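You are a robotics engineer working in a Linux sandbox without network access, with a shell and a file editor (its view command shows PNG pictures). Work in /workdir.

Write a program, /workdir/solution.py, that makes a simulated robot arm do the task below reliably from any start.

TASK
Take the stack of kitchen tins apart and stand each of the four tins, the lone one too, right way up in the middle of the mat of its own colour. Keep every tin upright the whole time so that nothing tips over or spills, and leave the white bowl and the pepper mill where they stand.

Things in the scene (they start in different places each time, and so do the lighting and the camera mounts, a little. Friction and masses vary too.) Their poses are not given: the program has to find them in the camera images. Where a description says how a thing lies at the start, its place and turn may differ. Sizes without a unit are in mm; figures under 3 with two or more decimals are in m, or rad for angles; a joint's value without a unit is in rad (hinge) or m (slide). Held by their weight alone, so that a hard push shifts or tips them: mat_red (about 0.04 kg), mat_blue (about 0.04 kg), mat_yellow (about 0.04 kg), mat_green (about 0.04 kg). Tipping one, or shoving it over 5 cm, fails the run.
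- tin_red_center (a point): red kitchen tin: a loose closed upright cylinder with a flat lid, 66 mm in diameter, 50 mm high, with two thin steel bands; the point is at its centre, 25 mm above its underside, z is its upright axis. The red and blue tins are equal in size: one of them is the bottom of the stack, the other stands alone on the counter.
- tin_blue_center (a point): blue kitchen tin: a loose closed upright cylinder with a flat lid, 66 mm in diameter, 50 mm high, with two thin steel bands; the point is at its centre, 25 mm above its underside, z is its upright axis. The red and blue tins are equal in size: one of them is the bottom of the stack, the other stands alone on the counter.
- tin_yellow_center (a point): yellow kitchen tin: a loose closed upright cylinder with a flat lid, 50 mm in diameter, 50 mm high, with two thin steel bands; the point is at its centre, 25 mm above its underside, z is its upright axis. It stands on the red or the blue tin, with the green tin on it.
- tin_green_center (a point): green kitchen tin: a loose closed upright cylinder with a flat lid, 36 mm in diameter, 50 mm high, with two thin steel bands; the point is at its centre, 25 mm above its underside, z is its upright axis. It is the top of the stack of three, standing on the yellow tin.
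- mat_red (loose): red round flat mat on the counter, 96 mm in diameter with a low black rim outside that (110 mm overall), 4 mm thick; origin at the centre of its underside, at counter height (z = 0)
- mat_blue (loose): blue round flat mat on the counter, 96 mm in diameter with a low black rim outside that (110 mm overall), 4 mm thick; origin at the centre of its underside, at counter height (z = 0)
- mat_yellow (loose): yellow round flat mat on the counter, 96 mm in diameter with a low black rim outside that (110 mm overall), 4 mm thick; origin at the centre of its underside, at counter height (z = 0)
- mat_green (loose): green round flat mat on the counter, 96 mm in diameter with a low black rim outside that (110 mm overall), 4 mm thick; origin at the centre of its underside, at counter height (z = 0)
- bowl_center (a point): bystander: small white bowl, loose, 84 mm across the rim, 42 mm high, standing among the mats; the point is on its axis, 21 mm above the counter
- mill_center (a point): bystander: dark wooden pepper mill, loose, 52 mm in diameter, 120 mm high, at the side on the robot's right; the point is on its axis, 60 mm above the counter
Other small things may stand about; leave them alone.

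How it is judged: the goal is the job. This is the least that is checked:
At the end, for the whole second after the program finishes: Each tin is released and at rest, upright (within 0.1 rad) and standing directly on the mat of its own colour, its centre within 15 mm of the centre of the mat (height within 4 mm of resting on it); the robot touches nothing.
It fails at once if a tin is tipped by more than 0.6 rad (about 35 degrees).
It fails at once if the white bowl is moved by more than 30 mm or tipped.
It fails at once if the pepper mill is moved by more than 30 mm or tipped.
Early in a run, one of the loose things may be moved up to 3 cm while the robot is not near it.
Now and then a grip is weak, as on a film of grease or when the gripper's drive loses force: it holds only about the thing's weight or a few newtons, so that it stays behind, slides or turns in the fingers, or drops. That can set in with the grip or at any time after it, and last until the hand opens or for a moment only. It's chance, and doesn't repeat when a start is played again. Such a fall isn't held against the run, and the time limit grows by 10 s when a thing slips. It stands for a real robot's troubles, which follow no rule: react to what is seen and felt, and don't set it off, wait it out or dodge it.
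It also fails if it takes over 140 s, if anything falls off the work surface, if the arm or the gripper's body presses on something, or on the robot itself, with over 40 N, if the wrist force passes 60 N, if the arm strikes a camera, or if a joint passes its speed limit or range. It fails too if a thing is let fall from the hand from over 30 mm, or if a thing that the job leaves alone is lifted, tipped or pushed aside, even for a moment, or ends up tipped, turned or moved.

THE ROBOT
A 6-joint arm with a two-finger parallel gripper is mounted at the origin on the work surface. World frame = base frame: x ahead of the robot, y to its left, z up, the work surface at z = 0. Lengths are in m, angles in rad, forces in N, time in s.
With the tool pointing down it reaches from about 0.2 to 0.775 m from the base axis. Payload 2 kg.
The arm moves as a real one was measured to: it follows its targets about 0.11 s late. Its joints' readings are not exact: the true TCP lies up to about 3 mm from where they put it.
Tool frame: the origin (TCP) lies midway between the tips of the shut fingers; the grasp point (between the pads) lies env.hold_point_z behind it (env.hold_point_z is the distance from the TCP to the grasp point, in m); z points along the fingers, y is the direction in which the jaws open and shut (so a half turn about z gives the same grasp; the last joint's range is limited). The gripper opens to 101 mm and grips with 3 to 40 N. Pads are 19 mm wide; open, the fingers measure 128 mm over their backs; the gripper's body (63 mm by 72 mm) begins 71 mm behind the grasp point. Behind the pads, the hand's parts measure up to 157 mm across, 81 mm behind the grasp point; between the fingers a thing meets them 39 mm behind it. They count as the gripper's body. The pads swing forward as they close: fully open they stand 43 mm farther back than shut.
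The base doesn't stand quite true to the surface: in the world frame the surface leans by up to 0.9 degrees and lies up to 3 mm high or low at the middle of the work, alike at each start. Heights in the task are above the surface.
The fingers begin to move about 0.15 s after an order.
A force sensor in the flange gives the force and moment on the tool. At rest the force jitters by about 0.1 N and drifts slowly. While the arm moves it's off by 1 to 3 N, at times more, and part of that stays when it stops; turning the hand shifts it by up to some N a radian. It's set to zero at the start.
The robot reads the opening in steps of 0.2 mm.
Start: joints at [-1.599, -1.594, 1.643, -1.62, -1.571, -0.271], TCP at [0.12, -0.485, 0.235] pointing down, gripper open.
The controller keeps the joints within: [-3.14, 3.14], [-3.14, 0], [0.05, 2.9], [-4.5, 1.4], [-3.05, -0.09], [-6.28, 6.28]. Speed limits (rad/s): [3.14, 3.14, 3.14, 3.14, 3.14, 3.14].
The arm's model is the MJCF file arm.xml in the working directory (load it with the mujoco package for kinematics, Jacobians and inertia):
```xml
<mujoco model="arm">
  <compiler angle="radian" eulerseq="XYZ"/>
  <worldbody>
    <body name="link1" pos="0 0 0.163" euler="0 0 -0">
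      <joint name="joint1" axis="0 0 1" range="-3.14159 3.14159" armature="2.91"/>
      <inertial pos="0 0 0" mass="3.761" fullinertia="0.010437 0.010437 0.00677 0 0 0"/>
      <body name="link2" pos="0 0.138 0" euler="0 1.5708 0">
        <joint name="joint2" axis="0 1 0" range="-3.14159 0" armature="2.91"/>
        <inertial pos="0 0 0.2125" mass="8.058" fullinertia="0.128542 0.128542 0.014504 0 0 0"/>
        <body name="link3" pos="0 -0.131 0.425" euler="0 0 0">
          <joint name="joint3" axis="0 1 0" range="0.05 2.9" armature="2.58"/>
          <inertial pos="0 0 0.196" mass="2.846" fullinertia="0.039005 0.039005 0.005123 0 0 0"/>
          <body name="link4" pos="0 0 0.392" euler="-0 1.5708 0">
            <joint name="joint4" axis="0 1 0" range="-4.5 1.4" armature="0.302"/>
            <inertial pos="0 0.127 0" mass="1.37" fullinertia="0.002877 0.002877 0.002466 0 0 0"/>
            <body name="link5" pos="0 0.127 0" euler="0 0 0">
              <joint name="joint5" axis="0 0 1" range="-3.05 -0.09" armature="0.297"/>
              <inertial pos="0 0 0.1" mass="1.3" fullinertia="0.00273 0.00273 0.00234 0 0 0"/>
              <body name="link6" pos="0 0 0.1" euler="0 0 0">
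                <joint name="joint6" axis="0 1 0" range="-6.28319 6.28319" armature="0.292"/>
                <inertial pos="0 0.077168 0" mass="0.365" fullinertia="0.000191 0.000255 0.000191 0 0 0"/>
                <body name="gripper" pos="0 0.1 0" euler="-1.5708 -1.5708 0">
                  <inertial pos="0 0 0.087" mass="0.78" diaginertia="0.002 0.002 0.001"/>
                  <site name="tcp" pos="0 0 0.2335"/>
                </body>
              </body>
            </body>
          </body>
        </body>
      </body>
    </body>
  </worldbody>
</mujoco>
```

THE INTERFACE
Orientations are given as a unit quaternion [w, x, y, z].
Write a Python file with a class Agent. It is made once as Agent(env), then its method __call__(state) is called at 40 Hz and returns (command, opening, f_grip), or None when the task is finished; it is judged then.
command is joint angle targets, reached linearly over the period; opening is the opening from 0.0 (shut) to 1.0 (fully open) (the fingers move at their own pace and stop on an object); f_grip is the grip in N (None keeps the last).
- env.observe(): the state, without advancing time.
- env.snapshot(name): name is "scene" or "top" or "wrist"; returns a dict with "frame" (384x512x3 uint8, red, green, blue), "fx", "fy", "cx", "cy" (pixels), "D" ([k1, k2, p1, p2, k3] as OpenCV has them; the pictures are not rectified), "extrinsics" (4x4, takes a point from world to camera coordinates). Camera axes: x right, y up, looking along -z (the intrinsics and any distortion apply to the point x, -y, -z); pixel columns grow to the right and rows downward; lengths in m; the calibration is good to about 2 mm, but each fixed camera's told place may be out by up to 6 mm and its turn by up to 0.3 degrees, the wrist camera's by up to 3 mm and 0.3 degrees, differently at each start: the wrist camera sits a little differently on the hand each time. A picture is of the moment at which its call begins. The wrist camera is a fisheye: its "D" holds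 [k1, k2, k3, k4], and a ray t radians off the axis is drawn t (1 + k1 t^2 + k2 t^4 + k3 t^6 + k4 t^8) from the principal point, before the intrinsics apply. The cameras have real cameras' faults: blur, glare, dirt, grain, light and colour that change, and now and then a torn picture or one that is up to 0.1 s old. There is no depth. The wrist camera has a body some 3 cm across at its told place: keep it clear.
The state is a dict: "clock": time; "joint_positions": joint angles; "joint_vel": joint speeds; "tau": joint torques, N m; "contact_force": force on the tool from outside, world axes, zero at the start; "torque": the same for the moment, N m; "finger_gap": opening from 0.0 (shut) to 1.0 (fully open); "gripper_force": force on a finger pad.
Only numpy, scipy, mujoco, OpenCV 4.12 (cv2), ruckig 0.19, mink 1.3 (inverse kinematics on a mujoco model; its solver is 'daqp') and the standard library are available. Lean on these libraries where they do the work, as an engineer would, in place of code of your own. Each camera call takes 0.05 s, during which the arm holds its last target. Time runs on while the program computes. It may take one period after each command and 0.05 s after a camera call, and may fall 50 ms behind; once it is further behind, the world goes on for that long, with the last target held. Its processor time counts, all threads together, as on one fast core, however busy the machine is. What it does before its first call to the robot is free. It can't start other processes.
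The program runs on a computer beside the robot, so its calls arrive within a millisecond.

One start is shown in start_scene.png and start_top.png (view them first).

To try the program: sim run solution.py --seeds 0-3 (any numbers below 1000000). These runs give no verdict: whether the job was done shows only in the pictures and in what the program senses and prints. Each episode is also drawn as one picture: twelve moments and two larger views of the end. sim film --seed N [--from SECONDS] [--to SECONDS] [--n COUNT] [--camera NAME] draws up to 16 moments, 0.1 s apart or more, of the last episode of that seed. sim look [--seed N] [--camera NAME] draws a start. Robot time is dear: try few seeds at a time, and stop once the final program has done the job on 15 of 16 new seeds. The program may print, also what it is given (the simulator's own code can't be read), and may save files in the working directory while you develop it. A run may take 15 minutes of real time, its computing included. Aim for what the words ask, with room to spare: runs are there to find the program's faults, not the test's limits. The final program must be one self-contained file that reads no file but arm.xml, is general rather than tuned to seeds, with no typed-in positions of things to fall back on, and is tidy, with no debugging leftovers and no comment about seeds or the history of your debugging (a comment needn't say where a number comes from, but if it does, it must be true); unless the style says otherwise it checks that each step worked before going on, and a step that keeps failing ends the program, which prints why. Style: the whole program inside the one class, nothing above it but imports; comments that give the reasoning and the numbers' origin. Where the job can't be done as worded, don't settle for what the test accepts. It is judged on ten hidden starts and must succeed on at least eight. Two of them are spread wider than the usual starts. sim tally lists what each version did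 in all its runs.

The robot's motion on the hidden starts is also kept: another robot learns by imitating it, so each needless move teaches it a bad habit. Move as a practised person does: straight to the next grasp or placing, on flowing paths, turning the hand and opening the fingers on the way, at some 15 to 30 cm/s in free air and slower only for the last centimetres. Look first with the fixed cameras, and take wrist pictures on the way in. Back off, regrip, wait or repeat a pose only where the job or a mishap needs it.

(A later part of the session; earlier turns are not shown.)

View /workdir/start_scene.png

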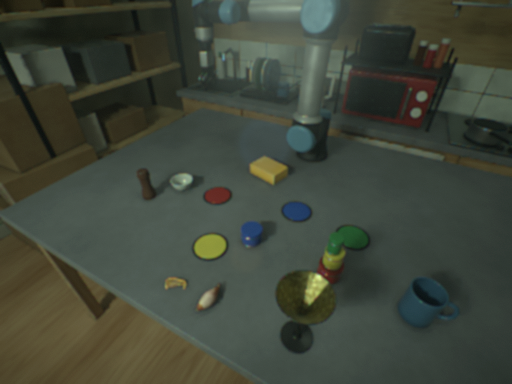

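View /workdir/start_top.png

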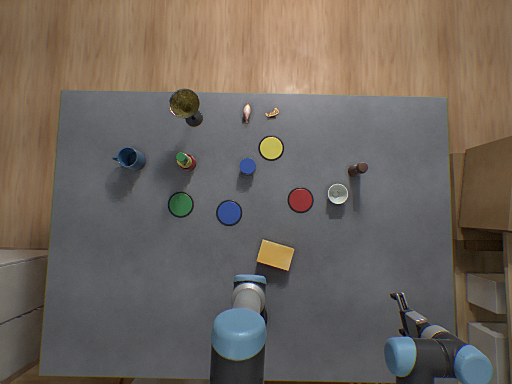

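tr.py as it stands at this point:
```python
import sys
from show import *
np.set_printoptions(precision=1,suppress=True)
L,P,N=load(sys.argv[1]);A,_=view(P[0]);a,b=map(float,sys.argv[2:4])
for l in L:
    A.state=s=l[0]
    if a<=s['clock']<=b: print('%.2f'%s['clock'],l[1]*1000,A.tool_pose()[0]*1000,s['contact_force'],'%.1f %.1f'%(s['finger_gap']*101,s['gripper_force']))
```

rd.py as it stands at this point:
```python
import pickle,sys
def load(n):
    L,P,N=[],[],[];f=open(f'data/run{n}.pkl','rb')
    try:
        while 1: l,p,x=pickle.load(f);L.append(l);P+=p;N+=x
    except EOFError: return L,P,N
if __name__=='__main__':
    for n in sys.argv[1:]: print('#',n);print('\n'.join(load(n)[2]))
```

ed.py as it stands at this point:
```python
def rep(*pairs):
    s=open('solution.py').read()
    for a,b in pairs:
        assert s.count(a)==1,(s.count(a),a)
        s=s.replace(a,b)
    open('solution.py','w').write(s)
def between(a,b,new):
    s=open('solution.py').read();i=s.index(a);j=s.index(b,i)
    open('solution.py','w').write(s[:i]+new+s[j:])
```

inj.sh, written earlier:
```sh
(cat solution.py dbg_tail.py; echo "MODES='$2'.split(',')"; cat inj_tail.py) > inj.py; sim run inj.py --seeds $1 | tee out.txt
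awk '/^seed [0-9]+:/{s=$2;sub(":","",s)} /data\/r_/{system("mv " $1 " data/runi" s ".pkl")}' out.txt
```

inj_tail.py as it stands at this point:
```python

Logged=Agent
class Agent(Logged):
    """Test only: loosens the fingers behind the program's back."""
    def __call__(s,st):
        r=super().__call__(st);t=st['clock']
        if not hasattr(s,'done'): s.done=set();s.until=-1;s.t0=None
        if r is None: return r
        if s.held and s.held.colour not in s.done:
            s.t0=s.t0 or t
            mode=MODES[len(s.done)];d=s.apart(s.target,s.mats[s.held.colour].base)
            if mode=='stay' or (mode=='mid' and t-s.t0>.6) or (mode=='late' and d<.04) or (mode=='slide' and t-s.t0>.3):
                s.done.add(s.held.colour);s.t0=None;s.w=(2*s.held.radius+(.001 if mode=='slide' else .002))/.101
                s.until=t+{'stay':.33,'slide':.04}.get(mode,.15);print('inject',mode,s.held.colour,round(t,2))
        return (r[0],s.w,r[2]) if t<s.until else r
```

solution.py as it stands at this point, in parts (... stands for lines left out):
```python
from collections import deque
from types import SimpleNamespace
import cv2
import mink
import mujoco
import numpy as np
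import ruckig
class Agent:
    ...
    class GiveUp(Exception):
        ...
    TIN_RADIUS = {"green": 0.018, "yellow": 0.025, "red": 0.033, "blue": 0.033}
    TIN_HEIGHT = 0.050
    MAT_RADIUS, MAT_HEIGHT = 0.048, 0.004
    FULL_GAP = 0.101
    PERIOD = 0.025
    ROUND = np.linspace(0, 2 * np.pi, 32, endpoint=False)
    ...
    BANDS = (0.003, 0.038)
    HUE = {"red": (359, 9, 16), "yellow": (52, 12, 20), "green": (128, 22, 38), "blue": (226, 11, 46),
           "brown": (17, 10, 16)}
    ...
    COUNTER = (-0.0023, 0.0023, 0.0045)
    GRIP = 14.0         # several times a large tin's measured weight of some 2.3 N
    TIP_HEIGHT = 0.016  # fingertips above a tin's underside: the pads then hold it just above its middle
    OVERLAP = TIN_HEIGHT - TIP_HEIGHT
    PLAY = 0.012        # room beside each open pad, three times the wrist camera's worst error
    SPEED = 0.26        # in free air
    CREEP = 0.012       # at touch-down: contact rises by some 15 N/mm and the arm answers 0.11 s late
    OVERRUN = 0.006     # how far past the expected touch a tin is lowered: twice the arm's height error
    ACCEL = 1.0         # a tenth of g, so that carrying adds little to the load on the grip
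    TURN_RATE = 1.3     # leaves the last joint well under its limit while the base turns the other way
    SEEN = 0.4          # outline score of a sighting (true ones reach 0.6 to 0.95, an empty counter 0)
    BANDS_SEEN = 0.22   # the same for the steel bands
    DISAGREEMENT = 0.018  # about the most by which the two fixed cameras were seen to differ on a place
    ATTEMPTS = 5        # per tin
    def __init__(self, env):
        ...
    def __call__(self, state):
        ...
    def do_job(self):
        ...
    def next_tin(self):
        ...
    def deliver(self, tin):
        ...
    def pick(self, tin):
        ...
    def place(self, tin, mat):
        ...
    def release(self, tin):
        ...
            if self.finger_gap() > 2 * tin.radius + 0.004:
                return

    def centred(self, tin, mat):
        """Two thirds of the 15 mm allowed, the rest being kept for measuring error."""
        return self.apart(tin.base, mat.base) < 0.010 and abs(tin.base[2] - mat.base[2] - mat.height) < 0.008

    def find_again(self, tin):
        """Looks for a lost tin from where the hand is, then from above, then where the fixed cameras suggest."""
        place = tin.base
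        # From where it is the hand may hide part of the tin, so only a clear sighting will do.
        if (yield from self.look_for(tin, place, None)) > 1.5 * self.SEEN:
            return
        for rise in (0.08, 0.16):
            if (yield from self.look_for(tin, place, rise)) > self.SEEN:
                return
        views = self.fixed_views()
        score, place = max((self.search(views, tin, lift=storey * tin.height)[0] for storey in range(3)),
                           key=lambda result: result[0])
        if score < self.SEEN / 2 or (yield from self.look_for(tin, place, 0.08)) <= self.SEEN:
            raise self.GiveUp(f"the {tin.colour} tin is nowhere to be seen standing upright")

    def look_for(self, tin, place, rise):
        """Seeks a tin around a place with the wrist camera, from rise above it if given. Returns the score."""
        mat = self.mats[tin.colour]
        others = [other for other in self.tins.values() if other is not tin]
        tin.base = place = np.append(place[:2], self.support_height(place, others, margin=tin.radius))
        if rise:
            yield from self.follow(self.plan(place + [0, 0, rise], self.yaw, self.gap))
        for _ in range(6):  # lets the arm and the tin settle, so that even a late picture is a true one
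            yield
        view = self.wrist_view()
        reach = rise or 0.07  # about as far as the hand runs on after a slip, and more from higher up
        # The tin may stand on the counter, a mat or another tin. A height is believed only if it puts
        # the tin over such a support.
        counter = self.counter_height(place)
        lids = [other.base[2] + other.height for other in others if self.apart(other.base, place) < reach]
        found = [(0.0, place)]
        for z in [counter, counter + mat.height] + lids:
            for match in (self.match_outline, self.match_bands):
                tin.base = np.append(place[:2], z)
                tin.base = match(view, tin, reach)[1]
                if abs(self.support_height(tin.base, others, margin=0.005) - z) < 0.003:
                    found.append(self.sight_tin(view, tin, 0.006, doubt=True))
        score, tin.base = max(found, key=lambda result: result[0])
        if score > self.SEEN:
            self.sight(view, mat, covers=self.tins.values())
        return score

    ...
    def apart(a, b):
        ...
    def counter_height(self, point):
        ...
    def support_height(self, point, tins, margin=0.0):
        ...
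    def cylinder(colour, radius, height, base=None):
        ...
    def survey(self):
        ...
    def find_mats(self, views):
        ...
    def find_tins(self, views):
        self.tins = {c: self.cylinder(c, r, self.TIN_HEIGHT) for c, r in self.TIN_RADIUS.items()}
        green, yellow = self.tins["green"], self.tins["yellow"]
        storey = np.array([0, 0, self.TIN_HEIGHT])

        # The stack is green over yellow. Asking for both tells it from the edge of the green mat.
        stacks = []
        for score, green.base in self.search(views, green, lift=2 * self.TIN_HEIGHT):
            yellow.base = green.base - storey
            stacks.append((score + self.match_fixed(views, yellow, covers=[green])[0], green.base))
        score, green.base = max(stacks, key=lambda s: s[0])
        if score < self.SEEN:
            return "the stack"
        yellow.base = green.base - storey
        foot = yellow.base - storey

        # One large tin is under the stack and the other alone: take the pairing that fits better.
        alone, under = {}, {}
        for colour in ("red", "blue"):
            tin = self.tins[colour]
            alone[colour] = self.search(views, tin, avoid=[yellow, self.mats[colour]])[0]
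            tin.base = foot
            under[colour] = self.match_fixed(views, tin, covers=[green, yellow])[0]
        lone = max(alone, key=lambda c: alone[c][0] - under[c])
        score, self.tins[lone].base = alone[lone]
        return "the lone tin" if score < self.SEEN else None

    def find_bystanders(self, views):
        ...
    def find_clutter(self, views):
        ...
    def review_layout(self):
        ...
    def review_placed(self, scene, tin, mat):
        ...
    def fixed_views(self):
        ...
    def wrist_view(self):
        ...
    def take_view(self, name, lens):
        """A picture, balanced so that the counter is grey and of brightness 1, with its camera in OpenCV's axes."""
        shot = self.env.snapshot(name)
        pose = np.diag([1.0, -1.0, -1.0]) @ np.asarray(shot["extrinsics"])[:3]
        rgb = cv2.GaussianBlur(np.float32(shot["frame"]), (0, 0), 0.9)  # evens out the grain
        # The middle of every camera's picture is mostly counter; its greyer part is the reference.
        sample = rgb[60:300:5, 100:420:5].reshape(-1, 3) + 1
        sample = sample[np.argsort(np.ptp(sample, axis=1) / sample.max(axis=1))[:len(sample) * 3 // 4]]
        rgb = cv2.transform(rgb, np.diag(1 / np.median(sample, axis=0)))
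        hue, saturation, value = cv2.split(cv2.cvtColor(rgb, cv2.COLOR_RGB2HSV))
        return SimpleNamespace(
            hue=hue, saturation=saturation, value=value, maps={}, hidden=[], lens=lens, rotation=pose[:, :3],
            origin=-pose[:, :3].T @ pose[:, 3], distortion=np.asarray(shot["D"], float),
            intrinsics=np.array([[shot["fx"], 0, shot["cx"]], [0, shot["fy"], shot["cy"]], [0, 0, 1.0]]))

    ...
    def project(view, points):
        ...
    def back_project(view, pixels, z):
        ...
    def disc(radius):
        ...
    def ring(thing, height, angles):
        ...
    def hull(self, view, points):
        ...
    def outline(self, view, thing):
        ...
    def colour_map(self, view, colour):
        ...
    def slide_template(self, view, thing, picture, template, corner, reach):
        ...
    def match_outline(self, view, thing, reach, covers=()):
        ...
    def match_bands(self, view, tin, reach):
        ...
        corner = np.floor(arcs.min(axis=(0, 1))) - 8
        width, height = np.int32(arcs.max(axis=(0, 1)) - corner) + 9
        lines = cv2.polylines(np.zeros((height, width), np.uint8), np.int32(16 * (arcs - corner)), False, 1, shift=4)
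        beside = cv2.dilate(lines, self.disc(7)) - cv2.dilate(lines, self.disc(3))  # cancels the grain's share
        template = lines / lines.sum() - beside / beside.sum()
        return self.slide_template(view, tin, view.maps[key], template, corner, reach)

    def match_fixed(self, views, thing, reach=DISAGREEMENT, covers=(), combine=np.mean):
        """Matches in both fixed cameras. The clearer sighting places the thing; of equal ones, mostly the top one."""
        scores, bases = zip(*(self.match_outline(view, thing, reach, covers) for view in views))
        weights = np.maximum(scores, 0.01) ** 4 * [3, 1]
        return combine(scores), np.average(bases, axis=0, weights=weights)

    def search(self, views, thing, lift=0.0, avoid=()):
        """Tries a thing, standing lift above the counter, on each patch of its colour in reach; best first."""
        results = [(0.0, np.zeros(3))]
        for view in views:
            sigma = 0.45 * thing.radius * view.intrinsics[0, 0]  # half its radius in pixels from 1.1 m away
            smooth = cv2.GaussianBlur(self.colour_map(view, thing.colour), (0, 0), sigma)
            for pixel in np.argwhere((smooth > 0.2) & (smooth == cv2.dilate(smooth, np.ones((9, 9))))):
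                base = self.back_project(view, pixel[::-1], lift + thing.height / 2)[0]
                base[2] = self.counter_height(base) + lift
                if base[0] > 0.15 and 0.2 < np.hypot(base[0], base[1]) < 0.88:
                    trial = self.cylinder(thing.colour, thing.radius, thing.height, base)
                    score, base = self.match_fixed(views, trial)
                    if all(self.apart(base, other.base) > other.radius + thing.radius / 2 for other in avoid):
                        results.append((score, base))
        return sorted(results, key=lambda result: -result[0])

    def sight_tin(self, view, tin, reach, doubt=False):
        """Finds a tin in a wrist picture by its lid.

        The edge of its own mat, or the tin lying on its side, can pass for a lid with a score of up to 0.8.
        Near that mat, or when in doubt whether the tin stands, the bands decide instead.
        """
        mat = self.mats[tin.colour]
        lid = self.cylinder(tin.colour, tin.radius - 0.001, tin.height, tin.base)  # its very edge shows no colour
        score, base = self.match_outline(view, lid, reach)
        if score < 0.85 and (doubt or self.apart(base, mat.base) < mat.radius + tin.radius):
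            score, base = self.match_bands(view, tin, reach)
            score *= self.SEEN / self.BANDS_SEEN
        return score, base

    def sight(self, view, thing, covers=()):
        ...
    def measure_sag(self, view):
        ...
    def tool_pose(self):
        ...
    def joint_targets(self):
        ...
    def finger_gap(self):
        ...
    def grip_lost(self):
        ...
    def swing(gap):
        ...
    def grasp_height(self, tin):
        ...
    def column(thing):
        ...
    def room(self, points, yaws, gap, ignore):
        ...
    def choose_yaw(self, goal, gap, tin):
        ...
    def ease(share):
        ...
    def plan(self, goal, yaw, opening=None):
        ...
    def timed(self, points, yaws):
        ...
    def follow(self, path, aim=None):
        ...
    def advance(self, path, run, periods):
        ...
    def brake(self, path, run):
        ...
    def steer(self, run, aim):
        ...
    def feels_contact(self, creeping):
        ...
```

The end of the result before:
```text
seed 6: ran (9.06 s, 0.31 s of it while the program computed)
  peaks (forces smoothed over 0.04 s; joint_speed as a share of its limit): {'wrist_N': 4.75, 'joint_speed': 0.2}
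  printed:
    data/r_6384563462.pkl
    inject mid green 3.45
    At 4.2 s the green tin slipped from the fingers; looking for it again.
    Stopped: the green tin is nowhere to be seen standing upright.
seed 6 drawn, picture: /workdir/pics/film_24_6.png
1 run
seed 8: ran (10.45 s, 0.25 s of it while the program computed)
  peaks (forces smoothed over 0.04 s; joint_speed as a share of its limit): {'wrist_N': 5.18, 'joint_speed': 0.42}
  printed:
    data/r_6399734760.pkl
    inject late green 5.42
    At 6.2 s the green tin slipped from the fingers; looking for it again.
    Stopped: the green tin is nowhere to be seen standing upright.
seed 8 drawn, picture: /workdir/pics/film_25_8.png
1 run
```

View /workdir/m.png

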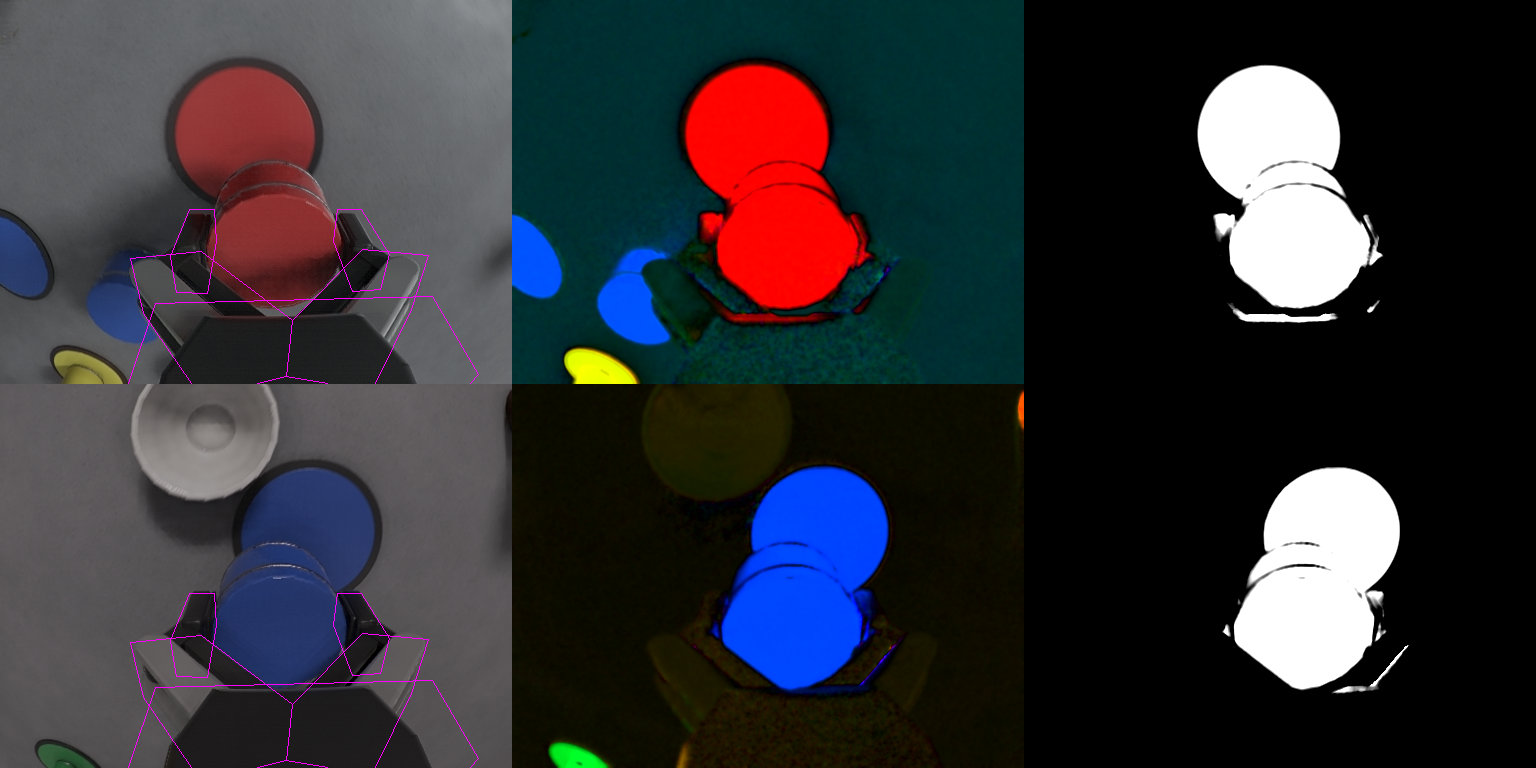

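```bash
cd /workdir; python tr.py 5 17.4 18.0; echo; python tr.py 1 13.95 14.6; python - <<'E'
from rd import *
import numpy as np,cv2
T=[]
for n in ['i6','i8']:
    L,P,N=load(n);W=[p for p in P if p[0]=='wrist' and p[1]['clock']>{'i6':4,'i8':6}[n]];print([l for l in N if '==' in l]);T.append(np.hstack([p[2]['frame'][...,::-1] for p in W[:3]]))
cv2.imwrite('m2.png',np.vstack(T))
for n in range(6):
    L,P,N=load(n)
    print(n,{c:np.percentile([l[0]['gripper_force'] for l in L if l[4]==c],[0,50,90]).round(1).tolist() for c in ['green','yellow','red','blue']})
E
sim film --seed 5 --from 17.3 --to 18.4 --n 12 --camera wrist
```

View /workdir/m2.png

View /workdir/pics/part_2_5.png

```text
17.42 [507.8 -80.2   1. ] [507.8 -80.2   1. ] [-1.8 -1.4 -0.1] 75.8 0.0
17.44 [507.8 -80.2   1. ] [507.8 -80.2   1. ] [-1.6 -1.4 -0.2] 72.5 0.0
17.47 [507.8 -80.2   1. ] [507.8 -80.2   1. ] [-2.9 -1.6  2.3] 69.1 1.8
17.49 [507.8 -80.2   1. ] [507.8 -80.3   1. ] [-1.5  0.9  5.3] 66.0 4.8
17.52 [507.8 -80.2   1. ] [508.  -80.3   1.2] [-1.7 -1.4  2.6] 65.7 15.7
17.54 [507.8 -80.2   1.6] [508.  -80.3   1.2] [-1.7 -1.4  2.1] 65.7 15.7
17.57 [507.8 -80.2   2.9] [508.  -80.3   1.2] [-1.8 -1.4  2.2] 65.7 15.8
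17.59 [507.8 -80.2   4.8] [508.  -80.3   1.2] [-1.1 -1.7  0.4] 65.7 15.6
17.62 [507.8 -80.2   7.3] [507.8 -80.2   1.3] [-1.8 -1.5 -2.9] 65.7 17.1
17.64 [507.8 -80.2  10.4] [507.6 -80.2   1.7] [-2.2 -1.5 -3.3] 65.7 17.2
17.67 [507.8 -80.2  14.1] [507.5 -80.1   2.4] [-2.2 -1.7 -3.8] 65.7 17.2
17.69 [507.8 -80.2  18.5] [507.4 -80.1   3.7] [-2.5 -2.3 -4.3] 65.7 17.6
17.72 [507.8 -80.2  23.5] [507.3 -80.    5.6] [-1.4 -1.9 -4.3] 65.7 17.5
17.74 [507.8 -80.2  28.3] [507.3 -80.    8. ] [-1.  -1.7 -5.5] 65.7 17.5
17.77 [507.9 -80.5  32.4] [507.3 -80.   11. ] [-1.6 -0.7 -5.4] 65.7 17.5
17.79 [508.2 -81.7  36.2] [507.3 -80.   14.6] [-1.9 -0.7 -4.3] 65.7 17.0
17.82 [508.7 -83.7  39.6] [507.4 -80.1  18.6] [-2.9 -1.1 -4. ] 65.5 19.0
17.84 [509.4 -86.7  42.8] [507.5 -80.2  22.8] [-2.2 -1.8 -3.9] 65.5 19.0
17.87 [510.4 -90.7  45.7] [507.8 -80.7  27. ] [-1.9 -2.3 -3.6] 65.5 19.0
17.89 [511.6 -95.7  48.2] [508.1 -81.6  31. ] [-1.3 -1.7 -3.5] 65.5 19.0
17.92 [ 513.1 -101.4   50.3] [508.5 -83.1  34.7] [-1.1 -0.8 -2.5] 65.5 19.0
17.94 [ 514.7 -108.    52. ] [509.2 -85.3  38.2] [-2.1 -0.9 -2.8] 65.5 19.0
17.97 [ 516.4 -114.6   53.2] [510.  -88.3  41.4] [-2.4  0.  -2.9] 65.5 19.0
17.99 [ 518.  -121.4   54.1] [511.  -92.2  44.3] [-0.8 -0.5 -2.3] 65.5 19.0

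13.96 [ 558.3 -203.5    0.4] [ 558.3 -203.4    0.5] [ 2.4  5.9 -0.1] 85.3 0.0
13.98 [ 558.3 -203.5    0.4] [ 558.3 -203.4    0.5] [2.6 5.9 0.1] 82.3 0.0
14.01 [ 558.3 -203.5    0.4] [ 558.3 -203.4    0.5] [ 2.6  5.8 -0.2] 79.2 0.0
14.03 [ 558.3 -203.5    0.4] [ 558.3 -203.4    0.4] [ 2.7  6.1 -0.3] 75.8 0.0
14.06 [ 558.3 -203.5    0.4] [ 558.3 -203.4    0.4] [ 2.7  5.9 -0.6] 72.5 0.0
14.08 [ 558.3 -203.5    0.4] [ 558.3 -203.5    0.4] [ 2.7  5.9 -0.3] 69.1 0.0
14.11 [ 558.3 -203.5    0.4] [ 558.3 -203.5    0.5] [-0.4 -0.   5.4] 66.0 3.4
14.13 [ 558.3 -203.5    0.4] [ 558.5 -203.6    0.7] [2.4 5.8 1.6] 65.7 16.0
14.16 [ 558.3 -203.5    1.1] [ 558.5 -203.6    0.7] [2.2 5.5 2.3] 65.7 16.2
14.18 [ 558.3 -203.5    2.3] [ 558.5 -203.6    0.7] [2.5 5.3 2.7] 65.7 16.2
14.21 [ 558.3 -203.5    4.2] [ 558.5 -203.6    0.7] [2.9 5.2 1. ] 65.7 16.0
14.23 [ 558.3 -203.5    6.7] [ 558.4 -203.5    0.8] [ 2.7  5.6 -2.4] 65.7 17.2
14.26 [ 558.3 -203.5    9.8] [ 558.2 -203.4    1.1] [ 2.2  5.3 -3.1] 65.7 17.4
14.28 [ 558.3 -203.5   13.6] [ 558.  -203.3    1.8] [ 1.9  5.8 -3.6] 65.7 17.4
14.31 [ 558.3 -203.5   17.9] [ 557.9 -203.2    3. ] [ 2.5  5.5 -4.1] 65.7 17.4
14.33 [ 558.3 -203.5   22.9] [ 557.9 -203.2    4.9] [ 2.1  5.3 -3.7] 65.7 17.4
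14.36 [ 558.3 -203.5   27.9] [ 557.8 -203.2    7.3] [ 1.8  5.6 -4. ] 65.7 17.4
14.38 [ 558.7 -203.3   32.3] [ 557.8 -203.1   10.3] [ 2.2  5.4 -3.5] 65.7 17.4
14.41 [ 559.8 -202.8   36.2] [ 557.8 -203.1   13.9] [ 2.5  6.5 -3.7] 65.7 17.4
14.43 [ 561.7 -201.9   39.7] [ 557.9 -203.2   18. ] [ 2.2  6.4 -3.9] 65.7 17.4
14.46 [ 564.5 -200.7   43. ] [ 558.2 -203.1   22.3] [ 1.6  7.2 -3.6] 65.7 17.4
14.48 [ 568.3 -198.9   46.1] [ 558.7 -203.    26.6] [ 1.3  7.2 -2.5] 65.7 16.7
14.51 [ 573.  -196.8   48.7] [ 559.6 -202.8   30.7] [ 1.1  5.8 -2.6] 65.7 16.8
14.53 [ 578.5 -194.4   50.9] [ 561.1 -202.2   34.6] [-0.7  6.1 -4.3] 65.5 25.2
14.56 [ 584.6 -191.6   52.6] [ 563.2 -201.3   38.2] [ 0.1  6.1 -3. ] 65.5 25.0
14.58 [ 590.9 -188.7   53.9] [ 566.2 -200.    41.5] [ 0.   6.  -2.5] 65.5 25.0
['2.45 p5 == arrived [ 370.4 -337.2  108.8] yaw -0.75 rem 0.0', '3.88 p7 == slipped [ 423.  -206.   145.1] yaw -0.61 rem 134.9', '5.25 p8 == arrived [ 400.9 -262.    77.4] yaw -0.61 rem 0.0', '6.25 p9 == arrived [ 400.9 -262.   157.4] yaw -0.61 rem 0.0', '7.56 p12 == arrived [ 353.5 -232.1   77.5] yaw -0.61 rem 0.0']
['3.60 p3 == arrived [ 657.4 -103.4  110.5] yaw -0.16 rem 0.0', '5.88 p7 == slipped [ 647.2 -307.5   87.7] yaw -1.66 rem 80.1', '6.85 p8 == arrived [ 649.  -273.5   81.8] yaw -1.66 rem 0.0', '7.85 p9 == arrived [ 649.  -273.5  161.8] yaw -1.66 rem 0.0', '8.95 p12 == arrived [ 660.4 -276.    81.8] yaw -1.66 rem 0.0']
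0 {'green': [12.2, 15.2, 15.2], 'yellow': [14.5, 14.7, 14.7], 'red': [15.5, 17.5, 17.5], 'blue': [16.8, 17.0, 17.0]}
1 {'green': [13.2, 13.2, 13.2], 'yellow': [14.4, 14.5, 14.5], 'red': [16.0, 25.1, 25.1], 'blue': [15.9, 17.6, 17.6]}
2 {'green': [13.8, 13.8, 13.8], 'yellow': [14.2, 14.4, 14.4], 'red': [15.7, 17.1, 17.2], 'blue': [14.6, 17.0, 17.1]}
3 {'green': [13.6, 13.6, 13.6], 'yellow': [14.8, 14.8, 14.8], 'red': [15.6, 17.0, 17.0], 'blue': [17.4, 17.6, 17.7]}
4 {'green': [14.0, 14.0, 14.0], 'yellow': [14.3, 15.6, 15.6], 'red': [16.8, 17.8, 17.8], 'blue': [16.7, 17.7, 17.7]}
5 {'green': [13.3, 13.3, 14.2], 'yellow': [14.9, 14.9, 14.9], 'red': [17.1, 17.3, 17.4], 'blue': [15.6, 19.0, 19.0]}
picture: /workdir/pics/part_2_5.png
```

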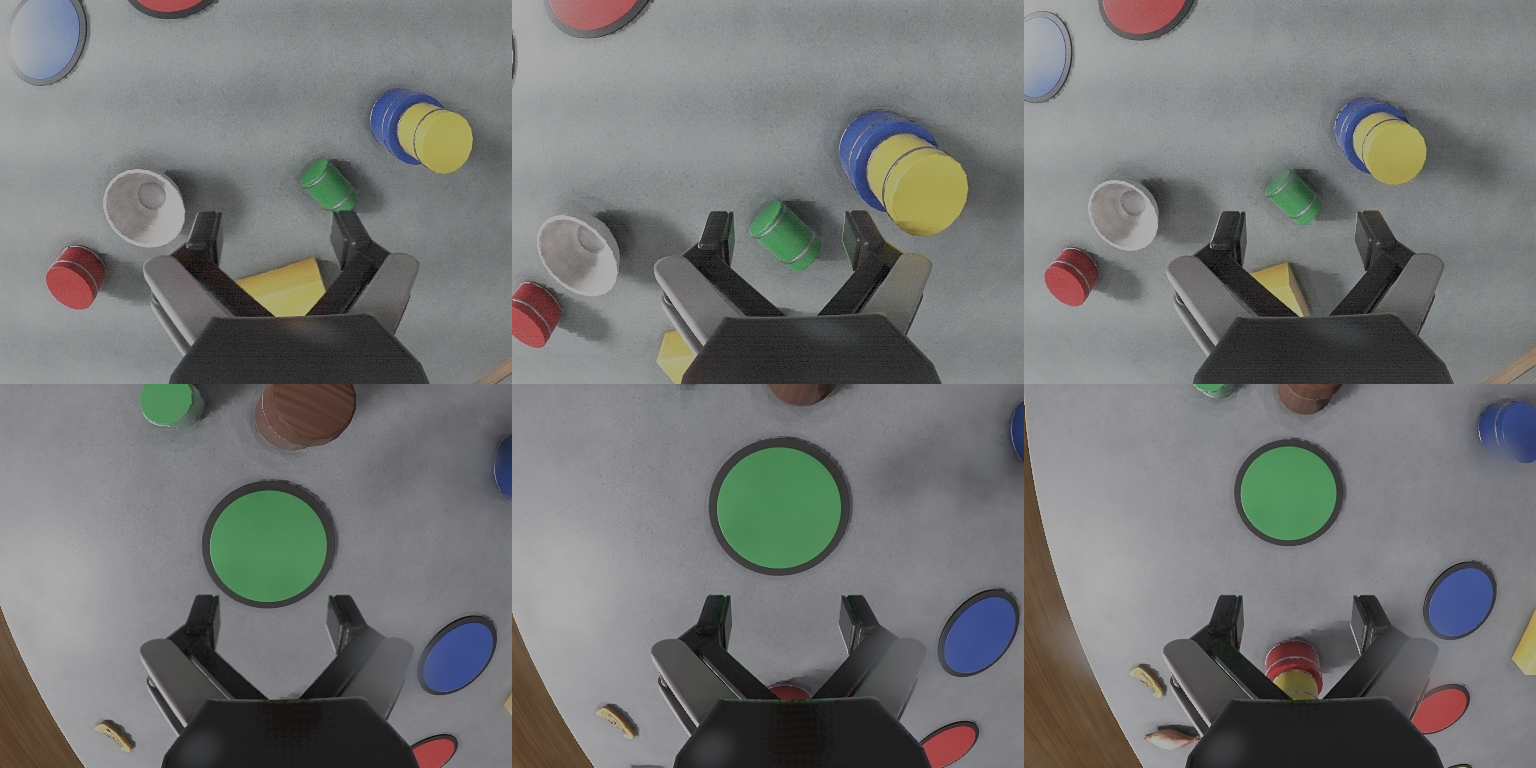

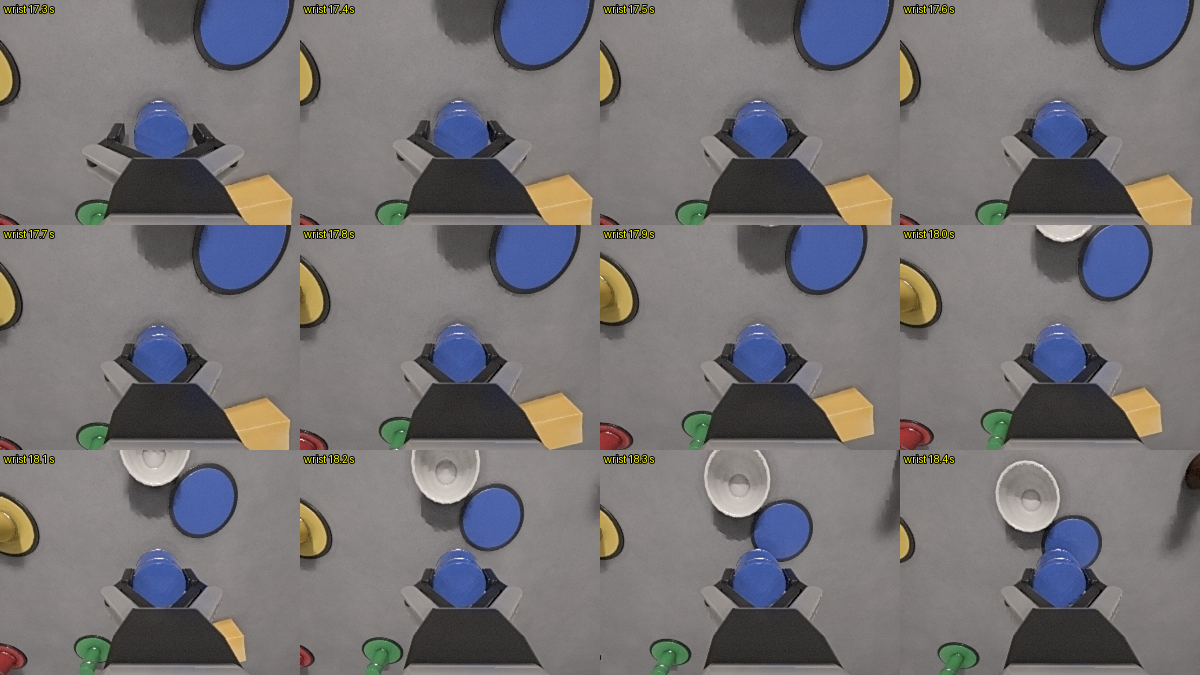

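```bash
cd /workdir; python - <<'E'
from ed import *
between('    def find_again','        # The tin may stand on the counter','''    def find_again(self, tin):
        """Looks for a lost tin from where the hand is, then from above each place that hints at it."""
        mat = self.mats[tin.colour]
        others = [other for other in self.tins.values() if other is not tin]
        lost_at = place = tin.base
        for rise in (None, 0.08, 0.18, 0.08):  # near enough for the bands to show, and once high for a wide view
            tin.base = place = np.append(place[:2], self.support_height(place, others, margin=tin.radius))
            if rise:
                yield from self.follow(self.plan(place + [0, 0, rise], self.yaw, self.gap))
            for _ in range(6):  # lets the arm and the tin settle, so that even a late picture is a true one
                yield
            view = self.wrist_view()
            self.sight(view, mat, covers=others)
            # Before it has moved, the hand may hide part of the tin, so only a clear sighting will do.
            if self.locate(view, tin, others) > (1.0 if rise else 1.5) * self.SEEN:
                self.sight(view, mat, covers=self.tins.values())
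                return
            # A patch of its colour is a hint: one within bouncing distance, or one that the fixed cameras show.
            hints = [hint for hint in self.search([view], tin, avoid=[mat]) if self.apart(hint[1], lost_at) < 0.2]
            if rise:
                views = self.fixed_views()
                hints += [self.search(views, tin, storey * tin.height, avoid=[mat])[0] for storey in range(3)]
            place = max([(0.75 * self.SEEN, lost_at)] + hints, key=lambda hint: hint[0])[1]
        raise self.GiveUp(f"the {tin.colour} tin is nowhere to be seen standing upright")

    def locate(self, view, tin, others):
        """Moves a tin to where, and on what, a wrist picture best shows it standing. Returns the score."""
        place = tin.base
        reach = 0.07  # twice as far as a tin flies on when it falls from the top of the stack
''')
rep(('[counter, counter + mat.height]','[counter, counter + self.MAT_HEIGHT]'),
('''        if score > self.SEEN:
            self.sight(view, mat, covers=self.tins.values())
        return score
''','''        return score
'''),
('** 4 * [3, 1]','** 4 * [3, 1][:len(views)]'),
('def match_fixed','def match_views'),
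('Matches in both fixed cameras. The clearer sighting places the thing; of equal ones, mostly the top one.','Matches in one or two views. The clearer one places the thing; of equal ones, mostly the first (top).'),
('''            sigma = 0.45 * thing.radius * view.intrinsics[0, 0]  # half its radius in pixels from 1.1 m away
''','''            distance = view.origin[2] / -view.rotation[2, 2]  # to the counter, along the optical axis
            sigma = 0.5 * thing.radius * view.intrinsics[0, 0] / distance
'''),
('''            for pixel in np.argwhere((smooth > 0.2) & (smooth == cv2.dilate(smooth, np.ones((9, 9))))):
                base = self.back_project(view, pixel[::-1], lift''','''            peaks = np.uint8((smooth > 0.2) & (smooth > cv2.dilate(smooth, np.ones((9, 9))) - 1e-4))
            for pixel in cv2.connectedComponentsWithStats(peaks)[3][1:]:
                base = self.back_project(view, pixel, lift'''),
('''        # The middle of every camera's picture is mostly counter; its greyer part is the reference.
        sample = rgb[60:300:5, 100:420:5].reshape(-1, 3) + 1
        sample = sample[np.argsort(np.ptp(sample, axis=1) / sample.max(axis=1))[:len(sample) * 3 // 4]]
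''','''        # In the middle of every camera's picture, nearly all that is not strongly coloured is counter.
        sample = rgb[60:300:5, 60:450:5].reshape(-1, 3) + 1
        tint = np.ptp(sample, axis=1) / sample.max(axis=1)
        sample = sample[tint <= max(0.28, np.quantile(tint, 0.4))]
'''))
s=open('solution.py').read().replace('match_fixed','match_views');open('solution.py','w').write(s)
E
python t4.py | head -12; sed -i "s/if mode=='stay' or/if mode=='none': s.done.add(s.held.colour);s.t0=None\n            elif mode=='stay' or/" inj_tail.py; bash inj.sh 6 none,late,mid,slide; bash inj.sh 9 stay,mid,late,stay
```

```text
0 0.313 0.057 0.008 161 0.27 0.2349828324101251 [[(0.45), (0.38), (0.15), (0.14)], [(0.55), (0.49), (0.25), (0.25)]]
1 0.273 0.056 0.008 154 0.27 0.23498873061010783 [[(0.57), (0.54), (0.16), (0.15)], [(0.31), (0.3), (0.29), (0.29)]]
2 0.277 0.058 0.006 96 0.27 0.23498873061010786 [[(0.74), (0.74), (0.14), (0.14)], [(0.55), (0.54), (0.24), (0.24)]]
3 0.285 0.058 0.008 167 0.27 0.2349887306095038 [[(0.46), (0.46), (0.1), (0.09)], [(0.58), (0.56), (0.29), (0.27)]]
4 0.279 0.059 0.007 112 0.27 0.23498873061010783 [[(0.55), (0.54), (0.11), (0.11)], [(0.58), (0.45), (0.39), (0.3)]]
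5 0.322 0.059 0.009 177 0.27 0.2349899306221779 [[(0.45), (0.43), (0.14), (0.14)], [(0.51), (0.32), (0.27), (0.27)]]
6 0.307 0.061 0.008 163 0.27 0.23498873065873585 [[(0.6), (0.58), (0.14), (0.14)], [(0.59), (0.54), (0.26), (0.25)]]
7 0.303 0.061 0.009 169 0.27 0.2349899306221779 [[(0.6), (0.48), (0.12), (0.12)], [(0.59), (0.44), (0.31), (0.27)]]
8 0.326 0.060 0.008 152 0.27 0.2349946288603041 [[(0.28), (0.26), (0.21), (0.19)], [(0.6), (0.59), (0.26), (0.24)]]
9 0.314 0.059 0.008 157 0.27 0.23498163254273124 [[(0.44), (0.39), (0.14), (0.14)], [(0.52), (0.42), (0.24), (0.23)]]
10 0.287 0.059 0.008 152 0.27 0.23498295017905577 [[(0.57), (0.56), (0.13), (0.13)], [(0.56), (0.51), (0.26), (0.25)]]
11 0.269 0.050 0.006 129 0.27 0.23499582892100176 [[(0.42), (0.41), (0.15), (0.1)], [(0.36), (0.32), (0.27), (0.24)]]
seed 6: ran (35.47 s, 0.17 s of it while the program computed)
  peaks (forces smoothed over 0.04 s; joint_speed as a share of its limit): {'wrist_N': 10.82, 'joint_speed': 0.25}
  printed:
    data/r_6681859098.pkl
    inject late yellow 13.52
    At 14.3 s the yellow tin slipped from the fingers; looking for it again.
    inject mid red 23.94
    At 24.6 s the red tin slipped from the fingers; looking for it again.
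    At 26.7 s the red tin could not be approached where it was expected; looking for it again.
    At 30.5 s the red tin was not gripped across its width; looking for it again.
    Stopped: the red tin is nowhere to be seen standing upright.
seed 6 drawn, picture: /workdir/pics/film_26_6.png
1 run
seed 9: ran (28.47 s, 0.09 s of it while the program computed)
  peaks (forces smoothed over 0.04 s; joint_speed as a share of its limit): {'wrist_N': 7.05, 'joint_speed': 0.24}
  printed:
    data/r_6738056966.pkl
    inject stay green 4.02
    At 4.7 s the green tin slipped from the fingers; looking for it again.
    inject mid yellow 11.17
    At 11.9 s the yellow tin slipped from the fingers; looking for it again.
    At 15.6 s the yellow tin was not gripped across its width; looking for it again.
    At 19.6 s the yellow tin was not gripped across its width; looking for it again.
    At 23.6 s the yellow tin was not gripped across its width; looking for it again.
    At 26.0 s the yellow tin was not gripped across its width; looking for it again.
    Stopped: 5 attempts on the yellow tin failed; in the last it was not gripped across its width.
seed 9 drawn, picture: /workdir/pics/film_27_9.png
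1 run
```

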